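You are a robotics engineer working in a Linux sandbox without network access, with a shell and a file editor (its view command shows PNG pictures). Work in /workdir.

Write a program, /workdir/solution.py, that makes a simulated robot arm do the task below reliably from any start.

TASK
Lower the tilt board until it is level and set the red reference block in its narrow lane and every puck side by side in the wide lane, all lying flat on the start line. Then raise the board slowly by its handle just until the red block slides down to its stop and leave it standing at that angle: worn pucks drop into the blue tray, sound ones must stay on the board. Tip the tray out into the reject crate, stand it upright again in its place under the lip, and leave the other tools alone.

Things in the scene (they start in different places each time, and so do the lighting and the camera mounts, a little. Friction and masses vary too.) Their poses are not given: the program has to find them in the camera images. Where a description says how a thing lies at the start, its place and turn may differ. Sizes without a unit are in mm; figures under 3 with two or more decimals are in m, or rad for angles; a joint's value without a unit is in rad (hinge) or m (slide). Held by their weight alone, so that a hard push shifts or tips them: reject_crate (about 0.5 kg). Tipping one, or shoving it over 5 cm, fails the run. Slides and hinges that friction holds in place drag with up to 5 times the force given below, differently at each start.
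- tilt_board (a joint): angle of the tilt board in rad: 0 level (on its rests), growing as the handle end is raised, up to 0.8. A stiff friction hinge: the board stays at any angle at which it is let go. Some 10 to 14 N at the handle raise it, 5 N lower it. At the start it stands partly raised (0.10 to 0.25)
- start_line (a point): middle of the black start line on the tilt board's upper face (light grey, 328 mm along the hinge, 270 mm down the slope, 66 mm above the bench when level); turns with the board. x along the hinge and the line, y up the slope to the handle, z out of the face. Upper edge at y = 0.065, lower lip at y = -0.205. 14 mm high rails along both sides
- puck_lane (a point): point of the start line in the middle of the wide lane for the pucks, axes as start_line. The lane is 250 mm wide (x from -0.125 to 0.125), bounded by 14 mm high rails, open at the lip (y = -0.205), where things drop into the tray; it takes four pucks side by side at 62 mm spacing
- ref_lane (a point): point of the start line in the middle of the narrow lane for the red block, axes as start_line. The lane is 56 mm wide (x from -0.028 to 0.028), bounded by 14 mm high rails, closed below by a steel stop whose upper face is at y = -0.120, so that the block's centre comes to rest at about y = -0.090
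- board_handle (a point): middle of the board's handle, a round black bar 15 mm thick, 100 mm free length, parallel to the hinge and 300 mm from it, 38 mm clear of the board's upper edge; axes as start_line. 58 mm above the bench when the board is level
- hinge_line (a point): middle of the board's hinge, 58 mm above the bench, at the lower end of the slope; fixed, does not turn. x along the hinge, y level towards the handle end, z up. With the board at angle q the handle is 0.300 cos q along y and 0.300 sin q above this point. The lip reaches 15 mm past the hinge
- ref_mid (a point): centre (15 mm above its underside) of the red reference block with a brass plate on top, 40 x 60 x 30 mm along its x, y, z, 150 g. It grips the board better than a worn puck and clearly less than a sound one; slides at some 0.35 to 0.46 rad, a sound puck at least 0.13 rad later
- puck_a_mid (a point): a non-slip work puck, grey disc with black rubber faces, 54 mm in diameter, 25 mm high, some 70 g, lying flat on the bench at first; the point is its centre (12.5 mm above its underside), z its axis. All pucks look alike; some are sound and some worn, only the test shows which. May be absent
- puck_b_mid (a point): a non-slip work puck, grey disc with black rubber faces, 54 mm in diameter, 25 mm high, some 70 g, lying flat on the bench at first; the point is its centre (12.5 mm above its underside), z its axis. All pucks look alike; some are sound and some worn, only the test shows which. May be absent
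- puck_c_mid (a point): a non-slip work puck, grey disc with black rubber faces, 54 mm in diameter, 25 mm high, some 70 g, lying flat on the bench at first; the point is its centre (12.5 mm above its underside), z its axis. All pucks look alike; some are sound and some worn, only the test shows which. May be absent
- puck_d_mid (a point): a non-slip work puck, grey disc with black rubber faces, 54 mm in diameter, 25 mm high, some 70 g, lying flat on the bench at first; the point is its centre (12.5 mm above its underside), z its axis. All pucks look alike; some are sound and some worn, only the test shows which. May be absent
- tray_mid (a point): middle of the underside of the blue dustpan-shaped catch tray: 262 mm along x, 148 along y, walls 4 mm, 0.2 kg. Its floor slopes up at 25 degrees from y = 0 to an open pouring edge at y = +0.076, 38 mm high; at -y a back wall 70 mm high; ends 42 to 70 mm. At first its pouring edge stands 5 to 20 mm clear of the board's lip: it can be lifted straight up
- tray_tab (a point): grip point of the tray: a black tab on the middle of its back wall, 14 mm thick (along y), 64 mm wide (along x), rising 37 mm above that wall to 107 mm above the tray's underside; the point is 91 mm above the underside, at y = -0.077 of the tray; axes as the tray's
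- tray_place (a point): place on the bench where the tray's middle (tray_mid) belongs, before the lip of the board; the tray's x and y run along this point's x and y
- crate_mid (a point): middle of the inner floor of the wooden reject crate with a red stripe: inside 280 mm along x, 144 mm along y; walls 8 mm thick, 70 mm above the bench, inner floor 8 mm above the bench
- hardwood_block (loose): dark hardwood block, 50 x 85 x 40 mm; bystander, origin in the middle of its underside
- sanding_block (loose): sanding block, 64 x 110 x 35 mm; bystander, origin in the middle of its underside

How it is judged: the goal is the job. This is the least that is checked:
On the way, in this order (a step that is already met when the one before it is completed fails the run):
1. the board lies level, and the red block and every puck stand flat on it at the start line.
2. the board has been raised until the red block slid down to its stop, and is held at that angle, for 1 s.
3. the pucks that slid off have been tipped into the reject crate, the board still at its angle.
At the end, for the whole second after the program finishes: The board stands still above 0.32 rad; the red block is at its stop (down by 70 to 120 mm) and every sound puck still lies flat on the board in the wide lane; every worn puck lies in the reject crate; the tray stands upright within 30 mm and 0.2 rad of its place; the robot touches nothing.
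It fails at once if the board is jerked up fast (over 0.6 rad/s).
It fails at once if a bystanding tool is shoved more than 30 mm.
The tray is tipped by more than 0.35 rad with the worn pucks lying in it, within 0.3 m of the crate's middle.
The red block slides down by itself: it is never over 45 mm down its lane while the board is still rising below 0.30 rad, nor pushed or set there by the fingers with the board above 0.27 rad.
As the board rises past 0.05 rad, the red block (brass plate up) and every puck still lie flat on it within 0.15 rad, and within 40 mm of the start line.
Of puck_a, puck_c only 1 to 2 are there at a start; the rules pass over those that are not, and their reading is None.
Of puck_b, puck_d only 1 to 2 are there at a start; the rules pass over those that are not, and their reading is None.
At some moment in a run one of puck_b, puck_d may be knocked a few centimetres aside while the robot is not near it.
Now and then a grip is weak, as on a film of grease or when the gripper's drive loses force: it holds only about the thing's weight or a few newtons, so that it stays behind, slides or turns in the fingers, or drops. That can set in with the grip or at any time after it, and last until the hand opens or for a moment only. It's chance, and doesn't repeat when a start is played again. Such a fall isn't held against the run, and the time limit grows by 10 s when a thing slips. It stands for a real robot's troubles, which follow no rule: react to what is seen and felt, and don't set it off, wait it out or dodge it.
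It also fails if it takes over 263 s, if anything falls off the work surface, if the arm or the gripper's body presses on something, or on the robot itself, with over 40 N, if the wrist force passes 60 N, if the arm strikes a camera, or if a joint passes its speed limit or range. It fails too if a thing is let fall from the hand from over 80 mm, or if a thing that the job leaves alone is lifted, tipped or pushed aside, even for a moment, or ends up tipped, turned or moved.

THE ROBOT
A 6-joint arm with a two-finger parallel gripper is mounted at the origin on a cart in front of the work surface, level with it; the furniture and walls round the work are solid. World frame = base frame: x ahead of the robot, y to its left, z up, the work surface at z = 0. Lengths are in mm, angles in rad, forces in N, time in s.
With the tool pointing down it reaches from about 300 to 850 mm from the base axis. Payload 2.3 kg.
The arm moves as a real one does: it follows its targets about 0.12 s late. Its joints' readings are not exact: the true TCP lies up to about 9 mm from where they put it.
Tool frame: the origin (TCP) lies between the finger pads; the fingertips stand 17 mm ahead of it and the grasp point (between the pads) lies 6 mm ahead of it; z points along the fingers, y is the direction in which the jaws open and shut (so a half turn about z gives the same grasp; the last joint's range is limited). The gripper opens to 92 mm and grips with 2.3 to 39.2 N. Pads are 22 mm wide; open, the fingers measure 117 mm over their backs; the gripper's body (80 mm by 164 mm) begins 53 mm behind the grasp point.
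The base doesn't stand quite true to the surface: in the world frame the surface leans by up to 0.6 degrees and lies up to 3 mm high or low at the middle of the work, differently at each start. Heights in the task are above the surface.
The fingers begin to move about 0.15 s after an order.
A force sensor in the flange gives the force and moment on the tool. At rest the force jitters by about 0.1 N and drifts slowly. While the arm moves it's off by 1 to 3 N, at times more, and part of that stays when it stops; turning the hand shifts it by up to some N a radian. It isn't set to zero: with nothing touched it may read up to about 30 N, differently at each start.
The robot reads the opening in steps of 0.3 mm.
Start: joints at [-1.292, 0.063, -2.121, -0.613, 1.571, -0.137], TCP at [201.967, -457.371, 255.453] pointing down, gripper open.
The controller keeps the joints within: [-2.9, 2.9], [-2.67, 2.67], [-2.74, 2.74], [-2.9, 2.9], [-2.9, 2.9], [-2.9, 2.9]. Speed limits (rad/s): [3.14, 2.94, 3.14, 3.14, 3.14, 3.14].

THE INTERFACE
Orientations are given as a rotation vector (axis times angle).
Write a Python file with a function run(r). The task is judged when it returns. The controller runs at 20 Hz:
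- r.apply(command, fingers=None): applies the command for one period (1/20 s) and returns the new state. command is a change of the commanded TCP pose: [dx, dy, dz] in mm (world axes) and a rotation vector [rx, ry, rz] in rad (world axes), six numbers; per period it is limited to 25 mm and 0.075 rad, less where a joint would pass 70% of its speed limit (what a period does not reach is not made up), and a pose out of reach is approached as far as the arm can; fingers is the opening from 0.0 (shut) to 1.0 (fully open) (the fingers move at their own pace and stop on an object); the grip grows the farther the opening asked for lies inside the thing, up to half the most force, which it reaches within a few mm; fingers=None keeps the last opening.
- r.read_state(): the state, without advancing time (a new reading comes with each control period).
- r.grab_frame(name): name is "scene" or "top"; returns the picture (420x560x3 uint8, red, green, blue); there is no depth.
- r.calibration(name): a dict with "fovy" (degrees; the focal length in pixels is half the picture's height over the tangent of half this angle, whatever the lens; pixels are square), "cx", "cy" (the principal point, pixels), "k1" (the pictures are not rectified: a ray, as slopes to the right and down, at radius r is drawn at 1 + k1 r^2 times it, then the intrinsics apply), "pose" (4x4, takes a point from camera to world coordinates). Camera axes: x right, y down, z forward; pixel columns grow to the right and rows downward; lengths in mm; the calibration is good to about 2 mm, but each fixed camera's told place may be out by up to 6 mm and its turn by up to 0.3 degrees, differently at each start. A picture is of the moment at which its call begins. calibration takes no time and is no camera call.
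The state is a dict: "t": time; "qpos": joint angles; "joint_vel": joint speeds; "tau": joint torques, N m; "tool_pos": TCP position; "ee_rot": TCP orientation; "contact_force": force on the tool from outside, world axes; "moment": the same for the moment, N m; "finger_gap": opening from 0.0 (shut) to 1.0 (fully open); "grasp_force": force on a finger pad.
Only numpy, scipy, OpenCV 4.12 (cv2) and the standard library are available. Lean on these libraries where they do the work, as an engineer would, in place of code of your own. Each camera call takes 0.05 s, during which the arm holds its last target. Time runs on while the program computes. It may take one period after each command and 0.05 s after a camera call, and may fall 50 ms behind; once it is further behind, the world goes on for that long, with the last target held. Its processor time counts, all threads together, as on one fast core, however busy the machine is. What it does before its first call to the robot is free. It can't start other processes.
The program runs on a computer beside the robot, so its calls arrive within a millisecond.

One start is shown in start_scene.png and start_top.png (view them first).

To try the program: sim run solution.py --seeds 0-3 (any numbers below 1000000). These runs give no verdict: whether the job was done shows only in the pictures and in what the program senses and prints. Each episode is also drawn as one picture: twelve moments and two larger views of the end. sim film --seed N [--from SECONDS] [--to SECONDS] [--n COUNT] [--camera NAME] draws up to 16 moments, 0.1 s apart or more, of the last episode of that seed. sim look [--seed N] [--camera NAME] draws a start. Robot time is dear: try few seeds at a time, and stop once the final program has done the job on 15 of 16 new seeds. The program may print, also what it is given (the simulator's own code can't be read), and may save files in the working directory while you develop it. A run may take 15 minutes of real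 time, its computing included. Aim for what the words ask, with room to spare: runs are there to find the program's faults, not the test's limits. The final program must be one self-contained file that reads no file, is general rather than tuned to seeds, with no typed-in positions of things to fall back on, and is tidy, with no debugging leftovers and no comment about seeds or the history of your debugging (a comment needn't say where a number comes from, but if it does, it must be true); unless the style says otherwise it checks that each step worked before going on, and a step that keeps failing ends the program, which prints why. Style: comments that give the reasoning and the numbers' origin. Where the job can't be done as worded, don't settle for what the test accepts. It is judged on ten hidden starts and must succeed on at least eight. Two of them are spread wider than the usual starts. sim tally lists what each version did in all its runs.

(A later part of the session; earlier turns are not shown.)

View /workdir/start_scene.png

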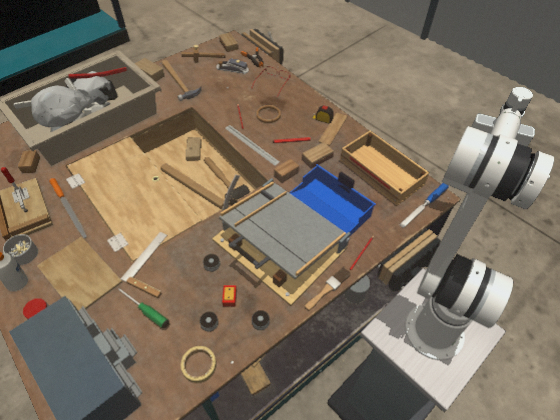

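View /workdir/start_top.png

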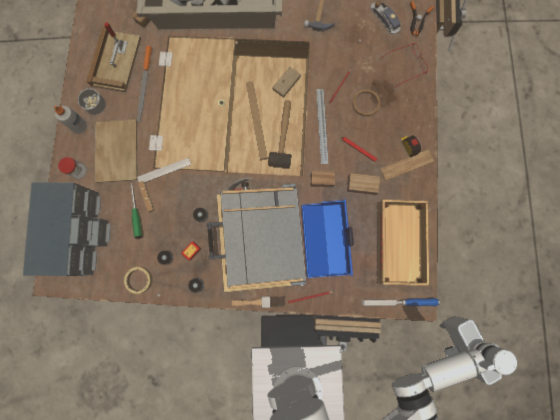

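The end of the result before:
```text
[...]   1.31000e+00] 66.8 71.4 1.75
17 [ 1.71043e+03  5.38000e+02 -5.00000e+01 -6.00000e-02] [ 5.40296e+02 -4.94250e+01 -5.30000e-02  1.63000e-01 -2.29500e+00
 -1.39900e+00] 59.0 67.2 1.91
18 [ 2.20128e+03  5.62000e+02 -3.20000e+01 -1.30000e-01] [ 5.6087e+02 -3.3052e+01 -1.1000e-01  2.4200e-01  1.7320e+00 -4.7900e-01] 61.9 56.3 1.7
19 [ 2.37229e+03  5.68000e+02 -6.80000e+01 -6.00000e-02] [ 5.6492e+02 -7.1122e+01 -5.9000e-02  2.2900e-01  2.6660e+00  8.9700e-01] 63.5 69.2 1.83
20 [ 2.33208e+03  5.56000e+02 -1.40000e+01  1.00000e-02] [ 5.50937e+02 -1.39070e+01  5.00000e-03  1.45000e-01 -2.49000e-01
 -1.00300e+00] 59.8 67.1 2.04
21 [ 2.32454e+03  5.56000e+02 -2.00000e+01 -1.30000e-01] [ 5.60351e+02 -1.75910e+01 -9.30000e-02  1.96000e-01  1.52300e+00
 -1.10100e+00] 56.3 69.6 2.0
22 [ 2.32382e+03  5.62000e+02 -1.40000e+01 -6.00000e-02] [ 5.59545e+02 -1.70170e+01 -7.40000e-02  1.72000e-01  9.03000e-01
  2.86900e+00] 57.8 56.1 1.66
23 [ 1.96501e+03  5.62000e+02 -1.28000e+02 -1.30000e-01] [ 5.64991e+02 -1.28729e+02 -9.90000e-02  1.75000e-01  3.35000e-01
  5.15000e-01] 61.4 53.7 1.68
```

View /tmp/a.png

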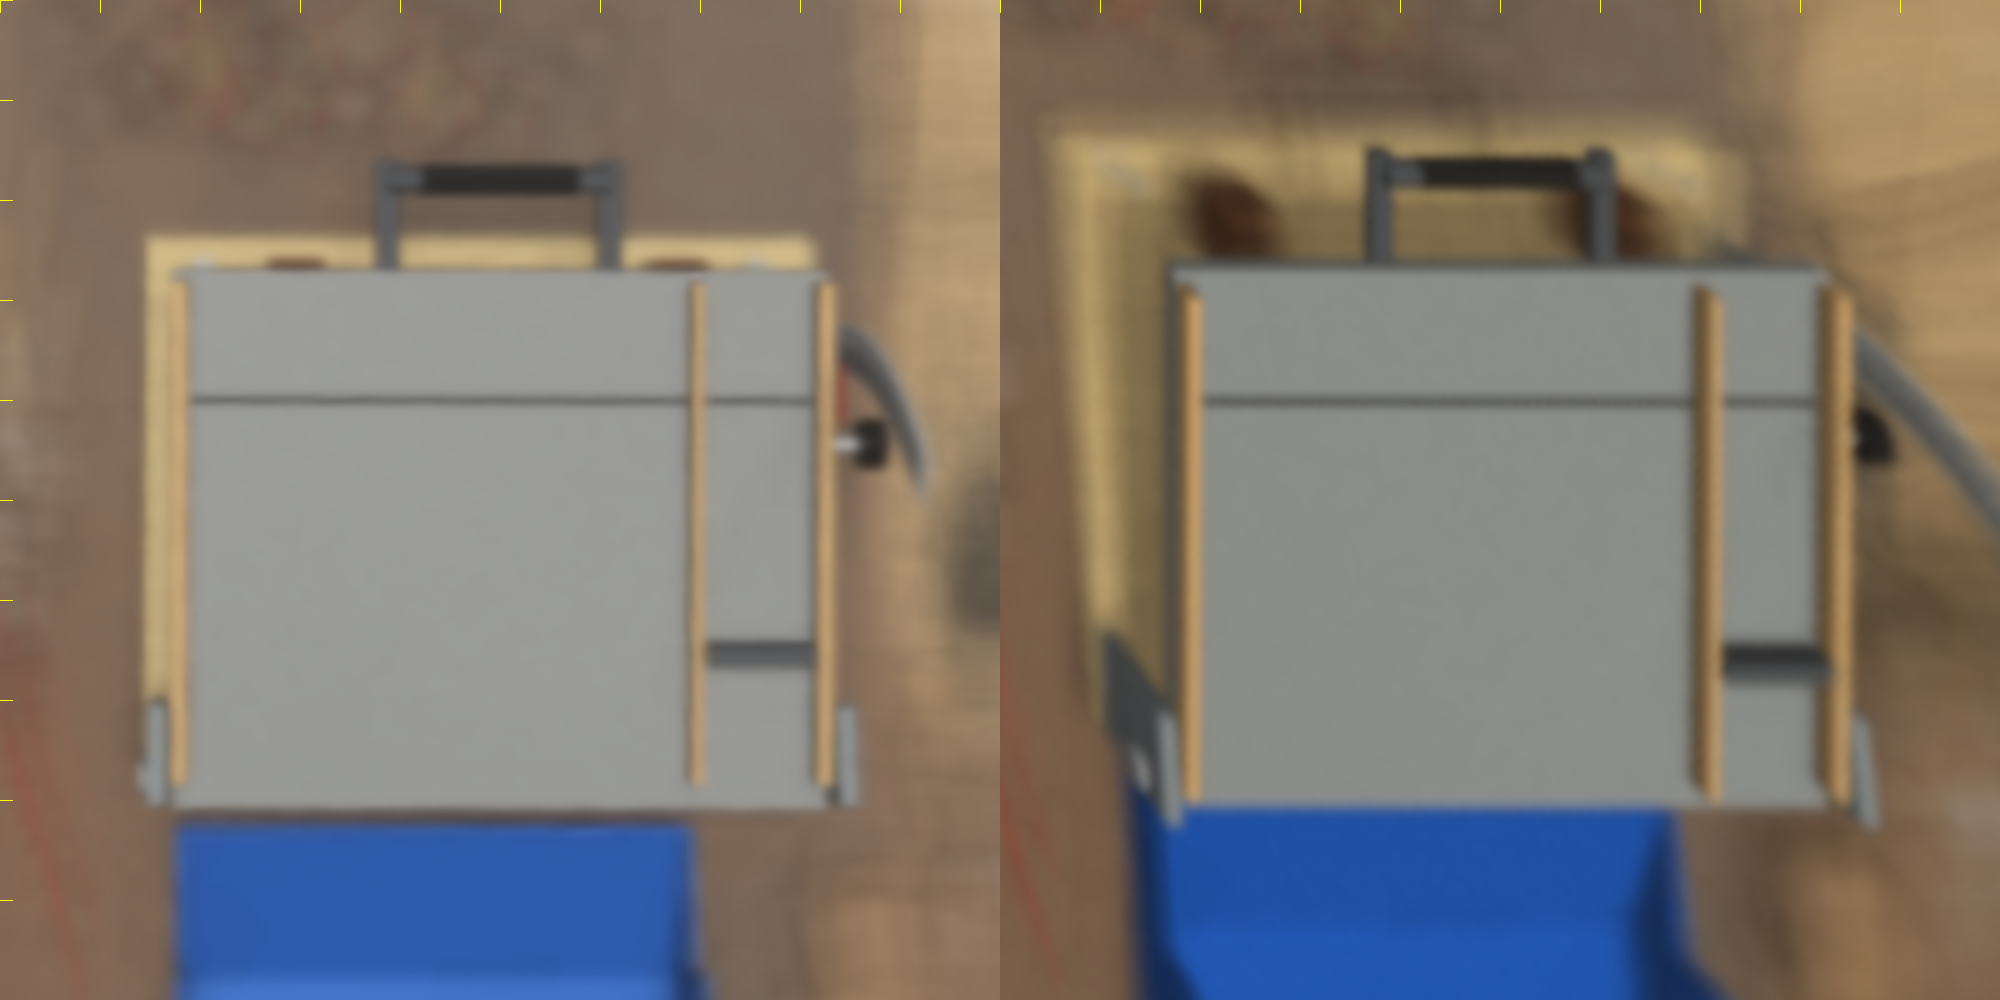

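```bash
cd /workdir; cat > dev/e1_tail.py <<'E'
LOG=[];PICS={}
def down(yaw,tilt=(0,0,0)): return Rot.from_rotvec(tilt)*Rot.from_euler('z',yaw)*Rot.from_euler('x',np.pi)
class Arm:
    def __init__(s,r):
        s.r=r;s.s=r.read_state();s.p=np.array(s.s['tool_pos']);s.R=Rot.from_rotvec(s.s['ee_rot']);s.tag=''
    def step(s,p=None,R=None,f=None):
        p=s.p if p is None else p;R=s.R if R is None else R
        s.s=s.r.apply(np.r_[p-s.p,(R*s.R.inv()).as_rotvec()],f);s.p=np.array(p,float);s.R=R
        LOG.append(dict(s.s,cmd=s.p.copy(),tag=s.tag))
    def wait(s,t,f=None):
        for _ in range(int(t*20)):s.step(f=f)
    def move(s,p,R=None,v=250,f=None):
        R=s.R if R is None else R;p0,R0=s.p,s.R;w=(R*R0.inv()).as_rotvec()
        n=int(20*max(np.linalg.norm(p-p0)/v,np.linalg.norm(w)/.8,.3))+1
        for i in range(1,n+1):
            u=(1-np.cos(np.pi*i/n))/2;s.step(p0+u*(p-p0),Rot.from_rotvec(u*w)*R0,f)
    def touch(s,d,dist,v=10,th=3):
        s.wait(.4);F0=np.array(s.s['contact_force'])
        for i in range(int(dist/v*20)):
            s.step(s.p+d*v/20)
            if -(s.s['contact_force']-F0)@d>th:
                p=np.array(s.s['tool_pos']);s.wait(.4);print(s.tag,'touch',p.round(1),(s.s['contact_force']-F0).round(1));s.move(s.s['tool_pos']-4*d);return p
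        print('no touch',s.tag)
def run(r):
    cal={n:r.calibration(n) for n in('top','scene')}
    T,S=Cam(cal['top']),Cam(cal['scene']);CT,CS=chans(r.grab_frame('top')),chans(r.grab_frame('scene'))
    c=coarse(T,CT);m=model();p=np.r_[c[1:],.175,0,0]
    def f(p):
        R,t=bframe(*p[:4]);S.shift=p[4:]
        return score(T,BT,m,R,t)+score(S,BS,m,R,t)
    for sg in (2.5,1.2,.5):
        BT={k:cv2.GaussianBlur(v.astype(np.float32),(0,0),sg) for k,v in CT.items()};BS={k:cv2.GaussianBlur(v.astype(np.float32),(0,0),sg) for k,v in CS.items()}
        p,sc=nm(f,p,np.array([3,3,.015,.02,1,1])*sg)
    R,t=bframe(*p[:4]);print(p.round(3),r.read_state()['t'])
    a=Arm(r);yaw=p[2];q=p[3];B=lambda *v:t+R@v
    def pic(k): PICS[k]=(r.grab_frame('top'),r.grab_frame('scene'),a.s)
    RB=Rot.from_matrix(R)*Rot.from_euler('x',np.pi)
    a.tag='go';a.move(B(60,-30,150),RB,f=0);a.move(B(60,-30,45));a.wait(.3);pic('a')
    a.tag='z';z=a.touch(-R[:,2],50);zl=((z-t)@R);print('z',zl)
    a.tag='x+';x=a.touch(R[:,0],50);xp=((x-t)@R);print(xp)
    a.move(B(-120,-30,zl[2]+4))
    a.tag='x-';x=a.touch(-R[:,0],50);xm=((x-t)@R);print(xm,'half width',(250-(xp[0]-xm[0]))/2)
    ox=(xp[0]+xm[0])/2+31;oz=zl[2]-17
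    a.move(a.p+30*R[:,2]);a.move(B(ox,155,50));a.move(B(ox,155,oz-2));a.tag='y';y=a.touch(-R[:,1],50);yl=((y-t)@R);print(yl)
    oy=yl[1]-117.5-12.5;print('off',ox,oy,oz)
    t=t+R@[ox,oy,oz];a.move(a.p+40*R[:,2]);a.move(B(0,110,35),f=.45);a.wait(.5);pic('b')
    a.move(B(0,110,-4),v=40);a.wait(.4);F0=np.array(a.s['contact_force']);a.tag='close';a.wait(1.2,f=0);print('closed',a.s['finger_gap']*92,a.s['grasp_force'],(a.s['contact_force']-F0)@R)
    H=t+R@[0,-190,-8];Rz=Rot.from_euler('z',yaw)
    def at(q):
        Q=Rz*Rot.from_euler('x',q);return H+Q.apply([0,300,4]),Q*Rot.from_euler('x',np.pi),Q
    a.tag='lower'
    while q>-.05:
        q-=.004;P,RR,Q=at(q);a.step(P,RR);F=Q.inv().apply(a.s['contact_force']-F0)
        if int(q/.004)%5==0 or q<.02:print(round(q,3),F.round(1),round(a.s['finger_gap']*92,1))
        if F[2]>35:break
    a.tag='raise';pic('c')
    while q<.45:
        q+=.004;P,RR,Q=at(q);a.step(P,RR);F=Q.inv().apply(a.s['contact_force']-F0)
        if int(q/.004)%8==0:print(round(q,3),F.round(1),round(a.s['finger_gap']*92,1))
        if np.linalg.norm(F)>48:break
    pic('d');a.wait(1,f=.45);a.move(a.p+[0,0,60]);pic('e')
    pickle.dump((LOG,PICS,cal),open('/workdir/data/e1_%d.pkl'%p[0],'wb'))
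E
sed '/^if __name__/,$d' dev/p0.py | cat - dev/e1_tail.py > dev/e1.py; time sim run dev/e1.py --seeds 0-2
```

```text
seed 0: ran (37.51 s, 0.36 s of it while the program computed)
  peaks (forces smoothed over 0.04 s; joint_speed as a share of its limit): {'wrist_N': 33.95, 'joint_speed': 0.41}
  printed:
    [ 5.57688e+02 -2.35120e+01 -1.17000e-01  2.22000e-01  2.94800e+00
      1.73900e+00] 0.4583
    z touch [634.9 116.6 127.3] [-8.1 -2.2 10.5]
    z [ 60.37799236 -30.25710097  27.02274031]
    x+ touch [655.6 112.9 131.7] [-16.8  -2.4  11.9]
    [ 81.37534229 -30.47265609  31.54670523]
    x- touch [428.7 139.6 131.9] [ 9.2  0.5 -7.2]
    [-147.07365985  -30.31449037   31.77594188] half width 10.775498927695708
    y touch [591.7 281.4 144.3] [ 3.5  7.6 -1.8]
    [ -1.74424808 128.22436528   8.74139923]
    off -1.8491587777879843 -1.7756347169629123 10.022740312343323
    closed 13.55051187105206 19.66601774096489 [ 4.17633358 13.6749884  -2.27298601]
    0.202 [-2.7 10.9  5.8] 13.6
    0.182 [-3.4 11.1  6.3] 13.6
    0.162 [-2.6 11.1  6.2] 13.6
    0.142 [-3.2 11.9  6.2] 13.6
    0.122 [-2.  11.6  6.7] 13.6
    0.102 [-2.3 11.5  5.9] 13.6
    0.082 [-2.1 12.3  6.1] 13.6
    0.062 [-2.5 12.4  5.8] 13.6
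    0.042 [-0.5 13.6  5.4] 13.6
    0.022 [-1.1 13.3  5.4] 13.6
    0.018 [-0.8 13.9  6.1] 13.6
    0.014 [-1.2 13.9  6.2] 13.6
    0.01 [-0.7 14.5  6.3] 13.6
    0.006 [-1.  14.   5.8] 13.6
    0.002 [-0.9 14.3  5.9] 13.6
    -0.002 [-0.9 14.4  5.5] 13.6
    -0.006 [-0.8 14.2  5.9] 13.6
    -0.01 [-0.9 14.2  5.6] 13.6
    -0.014 [-0.7 14.1  6.1] 13.6
    -0.018 [-10.1   9.   20. ] 13.6
    -0.022 [-12.7   6.1  21.5] 13.6
    -0.026 [-11.6   6.3  21.9] 13.6
    -0.03 [-10.7   6.4  22.3] 13.6
    -0.034 [-9.1  6.2 22.9] 13.6
    -0.038 [-8.7  6.4 23.1] 13.6
    -0.042 [-7.4  6.5 22.9] 13.6
    -0.046 [-7.3  6.8 23.3] 13.6
    -0.05 [-6.8  6.4 23.6] 13.6
    -0.034 [18.7 14.7 -4.1] 13.6
    -0.002 [ 25.   19.9 -10.2] 13.6
    0.002 [ 25.3  19.8 -10.1] 13.6
    0.034 [ 24.7  18.4 -10.5] 13.6
    0.066 [ 24.2  19.1 -10.5] 13.6
    0.098 [ 24.   16.9 -10.2] 13.6
    0.13 [ 24.3  16.3 -10.2] 13.6
    0.162 [ 23.9  15.6 -10.3] 13.6
    0.194 [23.6 15.  -9.8] 13.6
    0.226 [23.1 14.1 -9.3] 13.6
    0.258 [22.7 13.4 -9.8] 13.6
    0.29 [21.8 11.3 -9. ] 13.6
    0.322 [20.6 11.2 -9.3] 13.6
    0.354 [21.1 10.3 -9.4] 13.6
    0.386 [21.2  9.9 -8.7] 13.6
    0.418 [20.2  8.8 -9.4] 13.6
    0.45 [20.3  8.4 -9. ] 13.6
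seed 1: ran (37.26 s, 0.41 s of it while the program computed)
  peaks (forces smoothed over 0.04 s; joint_speed as a share of its limit): {'wrist_N': 29.41, 'joint_speed': 0.41}
  printed:
    [ 5.58114e+02 -4.99390e+01 -5.00000e-02  1.05000e-01 -6.72000e-01
     -1.09100e+00] 0.5083
    z touch [626.1 102.3 106.1] [-6.  -1.1 10.6]
    z [ 60.20663889 -30.33228368  23.48020582]
    x+ touch [657.   99.9 110.8] [-16.1  -1.   10.4]
    [ 91.16322943 -30.62782576  28.20488715]
    x- touch [428.9 111.7 111. ] [ 8.2  0.1 -6.3]
    [-137.21114845  -30.36067954   28.36639033] half width 10.812811058663968
    y touch [581.7 257.  104. ] [ 3.3  7.1 -3.4]
    [  8.04801572 120.87903019   5.42376186]
    off 7.976040492440561 -9.120969806858199 6.480205816102561
    closed 13.84508821607493 19.708157926797867 [ 8.06719411 16.31771831 -6.77337783]
    0.101 [ 7.8 16.3 -6.6] 13.8
    0.081 [-2.4 13.1  5.7] 13.6
    0.061 [-2.1 13.5  5.9] 13.6
    0.041 [-2.1 13.5  6.4] 13.6
    0.021 [-1.8 12.9  6.2] 13.6
    0.017 [-1.5 13.4  6.2] 13.6
    0.013 [-1.5 13.6  5.8] 13.6
    0.009 [-1.9 13.7  6.1] 13.6
    0.005 [-1.9 13.8  5.8] 13.6
    0.001 [-2.  14.2  5.9] 13.6
    -0.003 [-1.8 14.6  6.1] 13.6
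    -0.007 [-2.  13.8  5.4] 13.6
    -0.011 [-8.5 10.7 19.3] 13.6
    -0.015 [-12.8   8.3  20.8] 13.8
    -0.019 [-11.1   9.   21.9] 13.6
    -0.023 [-10.6   8.3  21.7] 13.6
    -0.027 [-9.2  8.8 22.6] 13.6
    -0.031 [-8.7  8.7 22.8] 13.6
    -0.035 [-7.9  8.9 23.2] 13.6
    -0.039 [-6.5  9.3 23. ] 13.6
    -0.043 [-6.   9.1 22.6] 13.6
    -0.047 [-5.3  9.2 23.8] 13.6
    -0.051 [-4.1  8.4 24. ] 13.6
    -0.035 [19.2 14.3 -7.5] 13.3
    -0.003 [ 21.1  15.9 -10.8] 13.3
    0.001 [ 22.   16.  -10.5] 13.3
    0.033 [ 21.7  15.9 -10.8] 13.3
    0.065 [ 22.5  14.9 -10.1] 13.3
    0.097 [ 22.1  14.1 -10.6] 13.3
    0.129 [ 22.1  13.7 -10.2] 13.3
    0.161 [ 21.5  12.7 -10.7] 13.3
    0.193 [ 21.2  11.6 -10.6] 13.3
    0.225 [21.7 11.2 -9.6] 13.3
    0.257 [ 21.9  10.8 -10.2] 13.3
    0.289 [21.  10.1 -9.6] 13.3
    0.321 [21.2  9.2 -9.3] 13.3
    0.353 [21.8  8.6 -9.4] 13.3
    0.385 [21.6  7.7 -9.9] 13.3
    0.417 [22.8  6.1 -9.7] 13.3
    0.449 [22.5  5.8 -8.9] 13.3
seed 2: ran (36.58 s, 0.33 s of it while the program computed)
  peaks (forces smoothed over 0.04 s; joint_speed as a share of its limit): {'wrist_N': 28.13, 'joint_speed': 0.41}
  printed:
    [ 5.4681e+02 -9.2178e+01 -8.0000e-02  1.2100e-01  5.2000e-02  3.4230e+00] 0.4333
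    z touch [619.3  57.3 109.5] [-8.7 -1.4  9.9]
    z [ 60.30685841 -30.09750967  24.41538416]
    x+ touch [640.   55.1 113.7] [-15.4  -0.2  11.4]
    [ 81.1203795  -30.17313373  28.61951984]
    x- touch [412.3  73.3 114. ] [ 7.2  0.  -6.6]
    [-147.28578657  -30.1232578    28.94215211] half width 10.79691696429984
    y touch [569.7 219.  110.1] [ 3.7  7.6 -2.5]
    [ -2.08214439 126.02752617   5.9653777 ]
    off -2.082703537062116 -3.9724738291344437 7.415384159982736
    closed 13.55051187105206 19.665386080741882 [ 8.47323593 15.83888939 -6.33107212]
    0.101 [-2.1 13.   6. ] 13.6
    0.081 [-1.1 13.2  6.2] 13.6
    0.061 [-0.1 13.8  6.2] 13.6
    0.041 [-0.7 13.9  6.2] 13.6
    0.021 [ 0.3 14.8  6.1] 13.6
    0.017 [ 0.4 14.7  6. ] 13.6
    0.013 [ 0.1 14.2  6. ] 13.6
    0.009 [ 0.1 14.1  5.5] 13.6
    0.005 [ 0.3 14.6  6.2] 13.6
    0.001 [ 0.3 14.8  6.3] 13.6
    -0.003 [ 0.5 14.8  5.9] 13.6
    -0.007 [ 0.4 15.1  6.8] 13.6
    -0.011 [ 0.4 15.6  6.8] 13.6
    -0.015 [ 0.7 14.8  6.1] 13.6
    -0.019 [ 0.5 15.6  5.9] 13.6
    -0.023 [-13.2  10.2  22.5] 13.6
    -0.027 [-10.8  10.   22.9] 13.6
    -0.031 [-10.4  10.2  22.7] 13.6
    -0.035 [-9.2  9.6 23. ] 13.6
    -0.039 [-8.5  9.9 23.7] 13.6
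    -0.043 [-7.1  9.3 23.7] 13.6
    -0.047 [-6.6  9.6 24.1] 13.6
    -0.051 [-6.4  9.6 24.5] 13.6
    -0.035 [18.8 14.3 -7.3] 13.6
    -0.003 [ 21.1  16.4 -10.9] 13.6
    0.001 [ 20.5  16.6 -10.3] 13.6
    0.033 [ 20.7  15.7 -10.5] 13.6
    0.065 [ 20.1  14.6 -10.6] 13.6
    0.097 [ 18.7  13.1 -10.9] 13.6
    0.129 [ 19.   12.3 -10.5] 13.6
    0.161 [ 18.9  10.9 -11. ] 13.6
    0.193 [ 18.  10. -10.] 13.6
    0.225 [ 18.4   9.  -10.6] 13.6
    0.257 [ 18.1   8.6 -10.5] 13.6
    0.289 [17.8  7.7 -9.8] 13.6
    0.321 [ 17.5   6.5 -11.1] 13.6
    0.353 [16.5  5.9 -9.9] 13.6
    0.385 [ 17.    5.5 -10.6] 13.6
    0.417 [ 16.7   4.7 -10.7] 13.6
    0.449 [ 16.8   3.3 -10. ] 13.6
seed 0 drawn, picture: /workdir/pics/film_29_0.png
seed 1 drawn, picture: /workdir/pics/film_29_1.png
seed 2 drawn, picture: /workdir/pics/film_29_2.png
3 run

real	1m45.992s
user	0m0.042s
sys	0m0.032s
```

View /workdir/pics/film_29_0.png

```bash
cd /workdir; ls data | grep e1; python3 - <<'E'
import pickle,cv2,numpy as np
L,P,cal=pickle.load(open('data/e1_557.pkl','rb'))
rows=[]
for k in 'abcd':
    rows.append(np.hstack([cv2.resize(P[k][0][130:330,120:400,::-1],None,fx=2.4,fy=2.4,interpolation=cv2.INTER_CUBIC),cv2.resize(P[k][1][120:320,120:400,::-1],None,fx=2.4,fy=2.4,interpolation=cv2.INTER_CUBIC)]))
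cv2.imwrite('/tmp/a.png',np.vstack(rows))
np.set_printoptions(precision=2,suppress=True,linewidth=200)
for tag in ('z','x+','close'):
  l=[s for s in L if s['tag']==tag]
  print(tag)
  for s in l[:24]+(l[40:75] if tag!='close' else []): print(round(s['t'],2),s['cmd'],s['tool_pos']-s['cmd'],s['contact_force'],s['moment'],round(s['finger_gap']*92,1),round(s['grasp_force'],1))
E
```

View /tmp/a.png

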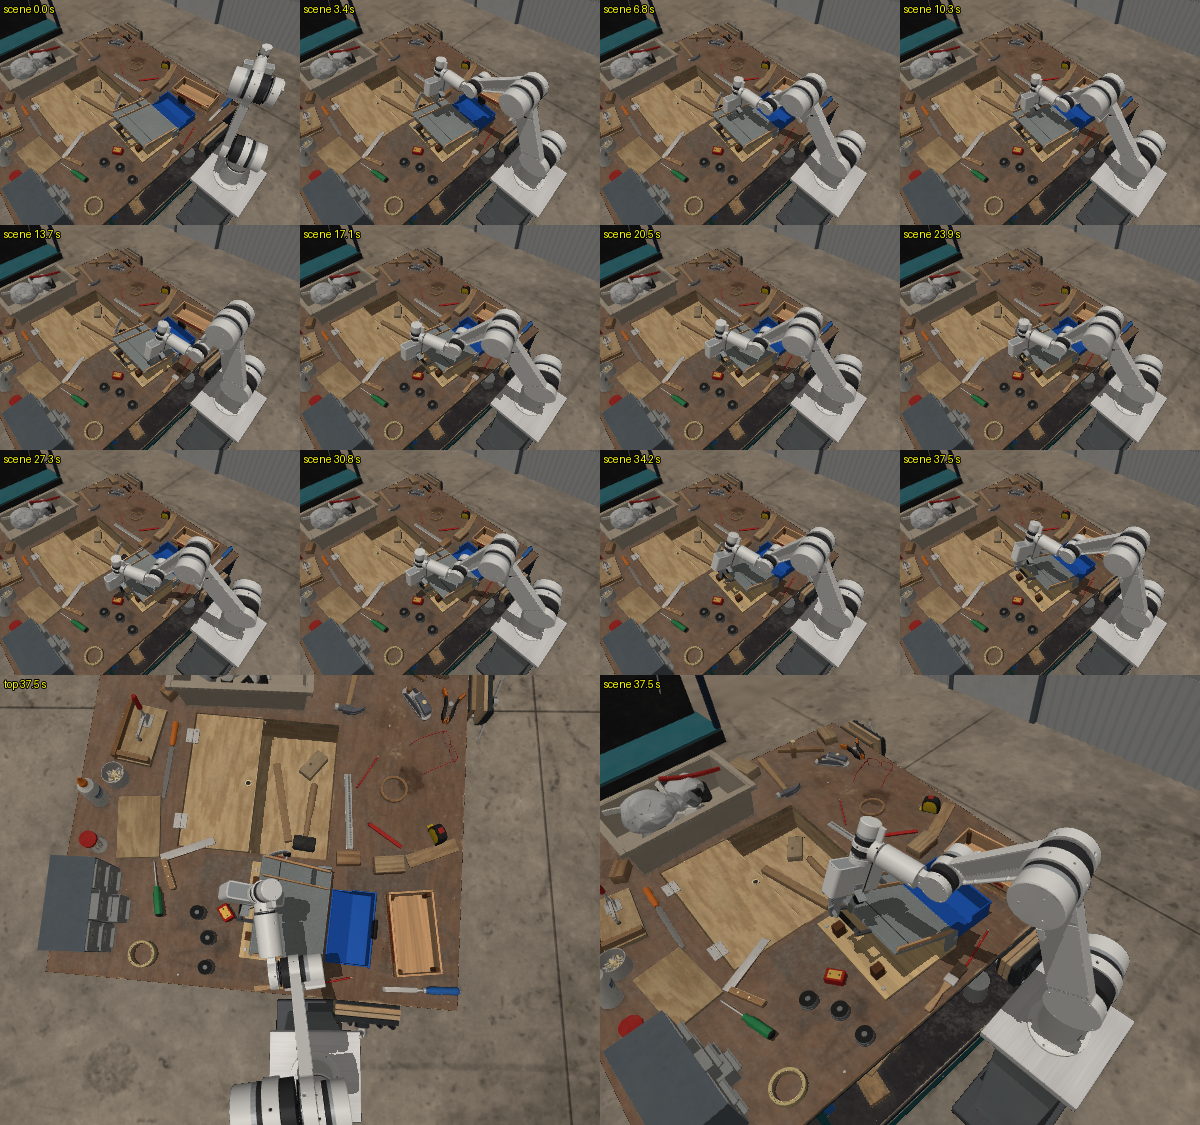

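```text
e1_546.pkl
e1_557.pkl
e1_558.pkl
z
4.16 [634.09 112.94 144.9 ] [ 1.   -0.65  4.06] [ -1.46   7.28 -14.79] [-0.09  0.12  0.06] 0.6 0.0
4.21 [634.09 112.94 144.9 ] [ 0.88 -0.66  3.47] [ -1.14   7.67 -14.81] [-0.1   0.11  0.06] 0.6 0.0
4.26 [634.09 112.94 144.9 ] [ 0.74 -0.67  2.77] [ -0.62   6.87 -14.61] [-0.11  0.09  0.04] 0.6 0.0
4.31 [634.09 112.94 144.9 ] [ 0.61 -0.68  2.12] [ -0.97   7.21 -15.5 ] [-0.12  0.1   0.05] 0.6 0.0
4.36 [634.09 112.94 144.9 ] [ 0.5  -0.64  1.61] [ -1.56   7.15 -15.63] [-0.12  0.12  0.06] 0.6 0.0
4.41 [634.09 112.94 144.9 ] [ 0.41 -0.56  1.27] [ -1.73   7.37 -15.33] [-0.13  0.13  0.06] 0.6 0.0
4.46 [634.09 112.94 144.9 ] [ 0.36 -0.49  1.08] [ -1.37   7.14 -15.2 ] [-0.12  0.11  0.05] 0.6 0.0
4.51 [634.09 112.94 144.9 ] [ 0.39 -0.44  1.04] [ -1.38   6.96 -15.04] [-0.11  0.11  0.05] 0.6 0.0
4.56 [634.1  113.05 144.41] [ 0.39 -0.53  1.5 ] [ -1.28   7.22 -14.99] [-0.12  0.11  0.05] 0.6 0.0
4.61 [634.12 113.16 143.92] [ 0.42 -0.6   1.93] [ -1.69   7.17 -14.8 ] [-0.11  0.12  0.06] 0.6 0.0
4.66 [634.13 113.27 143.43] [ 0.5  -0.63  2.21] [ -1.62   6.89 -14.79] [-0.11  0.12  0.06] 0.6 0.0
4.71 [634.14 113.38 142.95] [ 0.55 -0.66  2.28] [ -1.59   7.03 -14.34] [-0.1   0.12  0.05] 0.6 0.0
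4.76 [634.16 113.49 142.46] [ 0.58 -0.67  2.21] [ -1.44   6.89 -14.98] [-0.12  0.11  0.05] 0.6 0.0
4.81 [634.17 113.6  141.97] [ 0.58 -0.67  2.09] [ -1.73   6.88 -14.75] [-0.11  0.12  0.05] 0.6 0.0
4.86 [634.18 113.71 141.48] [ 0.49 -0.66  1.9 ] [ -1.45   6.74 -14.89] [-0.13  0.12  0.05] 0.6 0.0
4.91 [634.19 113.82 141.  ] [ 0.35 -0.66  1.72] [ -1.22   7.07 -14.83] [-0.11  0.12  0.06] 0.6 0.0
4.96 [634.21 113.93 140.51] [ 0.24 -0.66  1.6 ] [ -1.66   7.35 -14.96] [-0.11  0.12  0.06] 0.6 0.0
5.01 [634.22 114.04 140.02] [ 0.17 -0.66  1.56] [ -1.58   7.04 -14.97] [-0.11  0.12  0.06] 0.6 0.0
5.06 [634.23 114.15 139.53] [ 0.15 -0.66  1.57] [ -1.32   6.95 -14.81] [-0.11  0.1   0.04] 0.6 0.0
5.11 [634.24 114.26 139.05] [ 0.16 -0.66  1.6 ] [ -1.92   6.94 -14.55] [-0.11  0.12  0.06] 0.6 0.0
5.16 [634.26 114.36 138.56] [ 0.16 -0.66  1.62] [ -2.2    6.67 -14.78] [-0.12  0.12  0.06] 0.6 0.0
5.21 [634.27 114.47 138.07] [ 0.16 -0.66  1.63] [ -1.89   6.56 -14.32] [-0.12  0.12  0.06] 0.6 0.0
5.26 [634.28 114.58 137.58] [ 0.15 -0.66  1.62] [ -1.56   6.54 -14.08] [-0.12  0.11  0.06] 0.6 0.0
5.31 [634.3  114.69 137.09] [ 0.13 -0.66  1.6 ] [ -1.19   6.86 -14.85] [-0.11  0.1   0.05] 0.6 0.0
6.16 [634.51 116.55 128.8 ] [ 0.1  -0.67  1.57] [ -1.43   7.61 -14.75] [-0.1   0.11  0.06] 0.6 0.0
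6.21 [634.53 116.66 128.31] [ 0.1  -0.67  1.57] [ -1.16   7.02 -14.7 ] [-0.12  0.1   0.05] 0.6 0.0
6.26 [634.54 116.77 127.83] [ 0.1  -0.67  1.57] [ -1.34   6.98 -14.87] [-0.12  0.1   0.05] 0.6 0.0
6.31 [634.55 116.88 127.34] [ 0.1  -0.67  1.57] [ -1.49   7.28 -14.79] [-0.1   0.1   0.05] 0.6 0.0
6.36 [634.57 116.99 126.85] [ 0.1  -0.67  1.57] [ -1.07   7.3  -14.61] [-0.1   0.1   0.04] 0.6 0.0
6.41 [634.58 117.1  126.36] [ 0.1  -0.67  1.57] [ -1.09   7.18 -14.47] [-0.1   0.1   0.05] 0.6 0.0
6.46 [634.59 117.21 125.88] [ 0.1  -0.67  1.57] [ -1.34   7.21 -14.47] [-0.1   0.11  0.05] 0.6 0.0
6.51 [634.6  117.31 125.39] [ 0.29 -0.74  1.92] [-9.39  4.54 -4.66] [-0.12  1.44  0.38] 0.6 5.1
6.56 [634.6  117.31 125.39] [ 0.54 -0.72  1.93] [-8.68  4.24 -5.16] [-0.16  1.37  0.37] 0.6 4.9
6.61 [634.6  117.31 125.39] [ 0.65 -0.7   1.89] [-9.43  4.57 -4.09] [-0.14  1.54  0.41] 0.6 5.5
6.66 [634.6  117.31 125.39] [ 0.7  -0.7   1.87] [-9.41  4.67 -3.84] [-0.13  1.53  0.41] 0.6 5.5
6.71 [634.6  117.31 125.39] [ 0.72 -0.69  1.87] [-9.43  4.71 -4.49] [-0.14  1.51  0.4 ] 0.6 5.3
6.76 [634.6  117.31 125.39] [ 0.72 -0.7   1.87] [-9.32  4.69 -4.28] [-0.15  1.51  0.41] 0.6 5.3
6.81 [634.6  117.31 125.39] [ 0.72 -0.69  1.87] [-9.22  4.55 -4.45] [-0.15  1.51  0.41] 0.6 5.3
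6.86 [634.6  117.31 125.39] [ 0.72 -0.69  1.87] [-9.54  4.69 -4.46] [-0.15  1.52  0.4 ] 0.6 5.3
6.91 [634.6  117.31 125.39] [ 0.72 -0.7   1.87] [-9.47  4.79 -4.5 ] [-0.14  1.51  0.4 ] 0.6 5.3
6.96 [634.63 117.24 125.67] [ 0.69 -0.62  1.59] [-9.37  4.76 -4.5 ] [-0.15  1.51  0.4 ] 0.6 5.3
7.01 [634.72 117.02 126.47] [ 0.6  -0.4   0.78] [-9.3   4.59 -4.33] [-0.14  1.52  0.4 ] 0.6 5.3
7.06 [634.84 116.7  127.63] [ 0.47 -0.08 -0.37] [-8.89  4.91 -5.23] [-0.15  1.44  0.39] 0.6 4.9
7.11 [634.98 116.35 128.92] [ 0.26  0.26 -1.58] [ -0.79   7.02 -12.28] [-0.14 -0.08  0.01] 0.6 1.1
7.16 [635.1  116.04 130.07] [-0.32  0.58 -2.71] [ -0.68   7.55 -12.87] [-0.09 -0.01  0.02] 0.6 0.4
7.21 [635.19 115.82 130.88] [-1.05  0.8  -3.34] [ -1.43   7.76 -14.84] [-0.1   0.11  0.06] 0.6 0.0
7.26 [635.22 115.74 131.16] [-1.3   0.88 -2.77] [ -1.26   7.6  -15.26] [-0.11  0.1   0.05] 0.6 0.0
x+
7.31 [635.22 115.74 131.16] [-0.98  0.8  -1.41] [ -1.05   6.86 -14.95] [-0.13  0.1   0.05] 0.6 0.0
7.36 [635.22 115.74 131.16] [-0.47  0.62 -0.18] [ -1.33   6.99 -14.59] [-0.12  0.12  0.06] 0.6 0.0
7.41 [635.22 115.74 131.16] [-0.1   0.41  0.53] [ -1.43   7.08 -14.57] [-0.12  0.1   0.05] 0.6 0.0
7.46 [635.22 115.74 131.16] [0.03 0.21 0.67] [ -1.26   6.94 -14.92] [-0.13  0.1   0.04] 0.6 0.0
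7.51 [635.22 115.74 131.16] [0.01 0.04 0.6 ] [ -1.1    7.27 -15.03] [-0.11  0.1   0.04] 0.6 0.0
7.56 [635.22 115.74 131.16] [ 0.   -0.09  0.57] [ -0.81   7.22 -14.85] [-0.11  0.09  0.04] 0.6 0.0
7.61 [635.22 115.74 131.16] [ 0.01 -0.2   0.55] [ -0.85   7.34 -14.96] [-0.11  0.1   0.04] 0.6 0.0
7.66 [635.22 115.74 131.16] [ 0.01 -0.28  0.54] [ -0.77   7.47 -14.97] [-0.11  0.09  0.04] 0.6 0.0
7.71 [635.71 115.69 131.16] [-0.49 -0.28  0.53] [ -0.91   7.47 -14.99] [-0.11  0.09  0.04] 0.6 0.0
7.76 [636.21 115.63 131.16] [-0.89 -0.28  0.59] [ -0.79   7.68 -15.05] [-0.1   0.1   0.04] 0.6 0.0
7.81 [636.71 115.57 131.16] [-1.02 -0.28  0.83] [ -0.73   7.53 -15.13] [-0.11  0.09  0.04] 0.6 0.0
7.86 [637.2  115.51 131.16] [-0.93 -0.29  1.07] [ -0.7    7.26 -14.31] [-0.11  0.09  0.05] 0.6 0.0
7.91 [637.7  115.45 131.16] [-0.79 -0.31  1.18] [ -0.93   7.68 -14.47] [-0.1   0.09  0.04] 0.6 0.0
7.96 [638.2  115.39 131.16] [-0.71 -0.33  1.12] [ -1.48   7.19 -14.74] [-0.11  0.11  0.05] 0.6 0.0
8.01 [638.69 115.34 131.16] [-0.73 -0.34  0.95] [ -1.51   7.11 -14.53] [-0.11  0.1   0.06] 0.6 0.0
8.06 [639.19 115.28 131.16] [-0.8  -0.35  0.75] [ -1.     7.5  -14.75] [-0.1   0.1   0.05] 0.6 0.0
8.11 [639.69 115.22 131.16] [-0.88 -0.36  0.59] [ -1.02   7.5  -14.53] [-0.1   0.1   0.05] 0.6 0.0
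8.16 [640.18 115.16 131.16] [-0.93 -0.36  0.51] [ -1.33   7.35 -14.62] [-0.1   0.1   0.05] 0.6 0.0
8.21 [640.68 115.1  131.16] [-0.94 -0.36  0.5 ] [ -1.75   7.36 -14.13] [-0.1   0.11  0.05] 0.6 0.0
8.26 [641.18 115.05 131.16] [-0.93 -0.36  0.52] [ -1.37   7.05 -14.34] [-0.11  0.12  0.06] 0.6 0.0
8.31 [641.67 114.99 131.16] [-0.91 -0.36  0.55] [ -2.01   7.07 -14.06] [-0.1   0.12  0.06] 0.6 0.0
8.36 [642.17 114.93 131.16] [-0.9  -0.35  0.57] [ -1.77   6.5  -14.15] [-0.11  0.11  0.05] 0.6 0.0
8.41 [642.67 114.87 131.16] [-0.9  -0.33  0.58] [ -2.03   7.06 -14.21] [-0.11  0.13  0.06] 0.6 0.0
8.46 [643.16 114.81 131.16] [-0.91 -0.32  0.57] [ -1.74   7.2  -14.22] [-0.11  0.11  0.05] 0.6 0.0
9.31 [651.61 113.82 131.16] [-0.93 -0.31  0.54] [ -1.68   6.77 -14.28] [-0.11  0.12  0.06] 0.6 0.0
9.36 [652.1  113.76 131.16] [-0.93 -0.31  0.54] [ -1.14   7.64 -14.52] [-0.09  0.1   0.05] 0.6 0.0
9.41 [652.6  113.71 131.16] [-0.93 -0.31  0.54] [ -1.78   7.26 -14.42] [-0.11  0.12  0.06] 0.6 0.0
9.46 [653.1  113.65 131.16] [-0.93 -0.31  0.53] [ -1.75   6.98 -14.53] [-0.12  0.12  0.06] 0.6 0.0
9.51 [653.59 113.59 131.16] [-0.93 -0.31  0.53] [ -1.37   7.11 -15.15] [-0.12  0.11  0.05] 0.6 0.0
9.56 [654.09 113.53 131.16] [-0.93 -0.31  0.54] [ -1.4    7.06 -14.83] [-0.12  0.12  0.06] 0.6 0.0
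9.61 [654.59 113.47 131.16] [-0.93 -0.31  0.54] [ -1.46   6.73 -14.39] [-0.12  0.12  0.06] 0.6 0.0
9.66 [655.08 113.42 131.16] [-0.93 -0.31  0.54] [ -1.67   6.36 -14.5 ] [-0.13  0.12  0.06] 0.6 0.0
9.71 [655.58 113.36 131.16] [-0.93 -0.31  0.53] [ -1.81   6.56 -14.88] [-0.14  0.12  0.05] 0.6 0.0
9.76 [656.07 113.3  131.16] [-0.93 -0.31  0.54] [ -1.52   6.5  -14.62] [-0.13  0.11  0.05] 0.6 0.0
9.81 [656.57 113.24 131.16] [-0.96 -0.3   0.51] [ -4.49   6.45 -13.22] [-0.08  0.65  0.16] 0.6 1.5
9.86 [656.57 113.24 131.16] [-0.81 -0.26  0.32] [-15.68   5.46  -5.05] [-0.02  2.55  0.57] 0.6 6.9
9.91 [656.57 113.24 131.16] [-0.77 -0.23  0.23] [-18.2    4.94  -3.15] [-0.01  3.02  0.67] 0.6 8.2
9.96 [656.57 113.24 131.16] [-0.78 -0.23  0.22] [-17.84   4.89  -2.99] [-0.    2.97  0.66] 0.6 8.1
10.01 [656.57 113.24 131.16] [-0.78 -0.23  0.22] [-17.79   4.91  -2.97] [-0.    2.96  0.65] 0.6 8.0
10.06 [656.57 113.24 131.16] [-0.78 -0.23  0.22] [-17.44   5.16  -2.96] [0.01 2.94 0.65] 0.6 8.0
10.11 [656.57 113.24 131.16] [-0.78 -0.23  0.22] [-17.84   5.07  -2.93] [0.   2.93 0.65] 0.6 8.0
10.16 [656.57 113.24 131.16] [-0.78 -0.23  0.22] [-17.56   5.06  -2.96] [0.   2.92 0.65] 0.6 7.9
10.21 [656.57 113.24 131.16] [-0.78 -0.23  0.21] [-17.57   5.02  -3.09] [0.   2.92 0.64] 0.6 7.9
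10.26 [656.34 113.25 131.17] [-0.54 -0.25  0.2 ] [-17.72   5.05  -2.98] [0.01 2.92 0.65] 0.6 7.9
10.31 [655.68 113.28 131.2 ] [ 0.12 -0.28  0.18] [-17.61   4.86  -3.17] [0.01 2.92 0.64] 0.6 7.9
10.36 [654.72 113.33 131.24] [ 1.07 -0.32  0.13] [-17.19   4.89  -3.24] [0.   2.86 0.63] 0.6 7.8
10.41 [653.67 113.38 131.29] [ 1.98 -0.37  0.08] [ -5.27   7.18 -11.49] [0.03 0.74 0.19] 0.6 1.8
10.46 [652.71 113.43 131.33] [ 2.62 -0.45  0.11] [ -1.18   7.11 -14.39] [-0.1   0.09  0.05] 0.6 0.0
10.51 [652.06 113.46 131.36] [ 2.57 -0.48  0.07] [ -1.37   7.22 -14.16] [-0.1   0.1   0.05] 0.6 0.0
10.56 [651.82 113.47 131.37] [ 1.72 -0.49 -0.07] [ -1.43   7.25 -14.27] [-0.11  0.11  0.06] 0.6 0.0
10.61 [649.94 113.7  131.37] [ 2.54 -0.72 -0.16] [ -1.09   6.84 -14.46] [-0.1   0.1   0.05] 0.6 0.0
10.66 [644.35 114.37 131.37] [ 7.21 -1.39  0.04] [ -0.25   6.44 -14.35] [-0.12  0.08  0.04] 0.6 0.0
10.71 [635.29 115.45 131.37] [14.55 -2.48  0.49] [ -0.47   6.76 -13.77] [-0.1   0.05  0.04] 0.6 0.0
10.76 [623.09 116.91 131.36] [22.53 -3.84  0.84] [ -1.19   6.41 -13.6 ] [-0.11  0.05  0.04] 0.6 0.0
10.81 [608.23 118.69 131.35] [29.63 -4.98  0.81] [ -0.75   6.01 -14.22] [-0.12  0.03  0.03] 0.6 0.0
10.86 [591.28 120.72 131.34] [35.18 -5.77  0.56] [ -1.01   6.4  -14.94] [-0.11  0.05  0.04] 0.6 0.0
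10.91 [572.88 122.92 131.33] [39.09 -6.28  0.31] [  0.8    6.3  -14.95] [-0.12  0.05  0.04] 0.6 0.0
10.96 [553.75 125.21 131.32] [41.42 -6.54  0.2 ] [  0.62   7.21 -15.19] [-0.11  0.06  0.04] 0.6 0.0
11.01 [534.61 127.5  131.31] [42.22 -6.58  0.25] [ -0.84   6.55 -14.64] [-0.12  0.08  0.04] 0.6 0.0
close
23.71 [589.36 262.58 137.28] [ 0.15 -0.44  0.6 ] [ -1.47   7.41 -14.61] [-0.1   0.11  0.06] 41.5 0.0
23.76 [589.36 262.58 137.28] [ 0.15 -0.43  0.6 ] [ -1.33   7.36 -14.51] [-0.09  0.1   0.06] 41.5 0.0
23.81 [589.36 262.58 137.28] [ 0.15 -0.44  0.59] [ -1.47   7.46 -14.46] [-0.1   0.11  0.05] 41.5 0.0
23.86 [589.36 262.58 137.28] [ 0.16 -0.46  0.59] [ -1.47   7.32 -14.61] [-0.1   0.11  0.06] 38.6 0.0
23.91 [589.36 262.58 137.28] [ 0.16 -0.46  0.59] [ -1.25   7.29 -14.47] [-0.1   0.11  0.05] 33.3 0.0
23.96 [589.36 262.58 137.28] [ 0.16 -0.46  0.59] [ -1.19   7.56 -14.54] [-0.1   0.11  0.05] 27.1 0.0
24.01 [589.36 262.58 137.28] [0.13 0.29 0.87] [  9.42  25.83 -20.51] [ 2.79 -1.75 -0.44] 20.9 8.6
24.06 [589.36 262.58 137.28] [0.16 3.07 2.36] [ 14.37  34.86 -18.9 ] [ 4.54 -2.69 -0.67] 14.4 13.7
24.11 [589.36 262.58 137.28] [0.27 3.46 2.64] [  3.71  22.11 -15.71] [ 2.42 -0.69 -0.29] 13.6 19.7
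24.16 [589.36 262.58 137.28] [0.26 3.48 2.63] [  4.08  20.6  -13.62] [ 2.33 -0.74 -0.31] 13.6 19.7
24.21 [589.36 262.58 137.28] [0.26 3.48 2.63] [  4.11  20.67 -13.81] [ 2.34 -0.75 -0.31] 13.6 19.7
24.26 [589.36 262.58 137.28] [0.26 3.48 2.63] [  4.18  20.6  -13.89] [ 2.35 -0.74 -0.31] 13.6 19.7
24.31 [589.36 262.58 137.28] [0.26 3.48 2.63] [  4.03  20.57 -13.82] [ 2.35 -0.74 -0.31] 13.6 19.7
24.36 [589.36 262.58 137.28] [0.26 3.48 2.63] [  4.11  20.69 -13.85] [ 2.35 -0.75 -0.31] 13.6 19.7
24.41 [589.36 262.58 137.28] [0.26 3.48 2.63] [  4.06  20.79 -13.67] [ 2.35 -0.75 -0.31] 13.6 19.7
24.46 [589.36 262.58 137.28] [0.26 3.48 2.63] [  4.13  20.52 -13.8 ] [ 2.34 -0.75 -0.31] 13.6 19.7
24.51 [589.36 262.58 137.28] [0.26 3.48 2.63] [  4.15  20.46 -13.64] [ 2.35 -0.74 -0.31] 13.6 19.7
24.56 [589.36 262.58 137.28] [0.26 3.48 2.63] [  4.11  20.65 -13.8 ] [ 2.35 -0.75 -0.31] 13.6 19.7
24.61 [589.36 262.58 137.28] [0.26 3.48 2.63] [  4.29  20.75 -13.65] [ 2.34 -0.75 -0.3 ] 13.6 19.7
24.66 [589.36 262.58 137.28] [0.26 3.48 2.63] [  4.2   20.81 -13.81] [ 2.35 -0.75 -0.3 ] 13.6 19.7
24.71 [589.36 262.58 137.28] [0.26 3.48 2.63] [  4.15  20.55 -13.77] [ 2.34 -0.75 -0.31] 13.6 19.7
24.76 [589.36 262.58 137.28] [0.26 3.48 2.63] [  3.97  20.77 -13.74] [ 2.35 -0.75 -0.31] 13.6 19.7
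24.81 [589.36 262.58 137.28] [0.26 3.48 2.63] [  3.97  20.64 -13.73] [ 2.34 -0.74 -0.31] 13.6 19.7
24.86 [589.36 262.58 137.28] [0.26 3.48 2.63] [  4.33  20.69 -13.72] [ 2.34 -0.75 -0.3 ] 13.6 19.7
```

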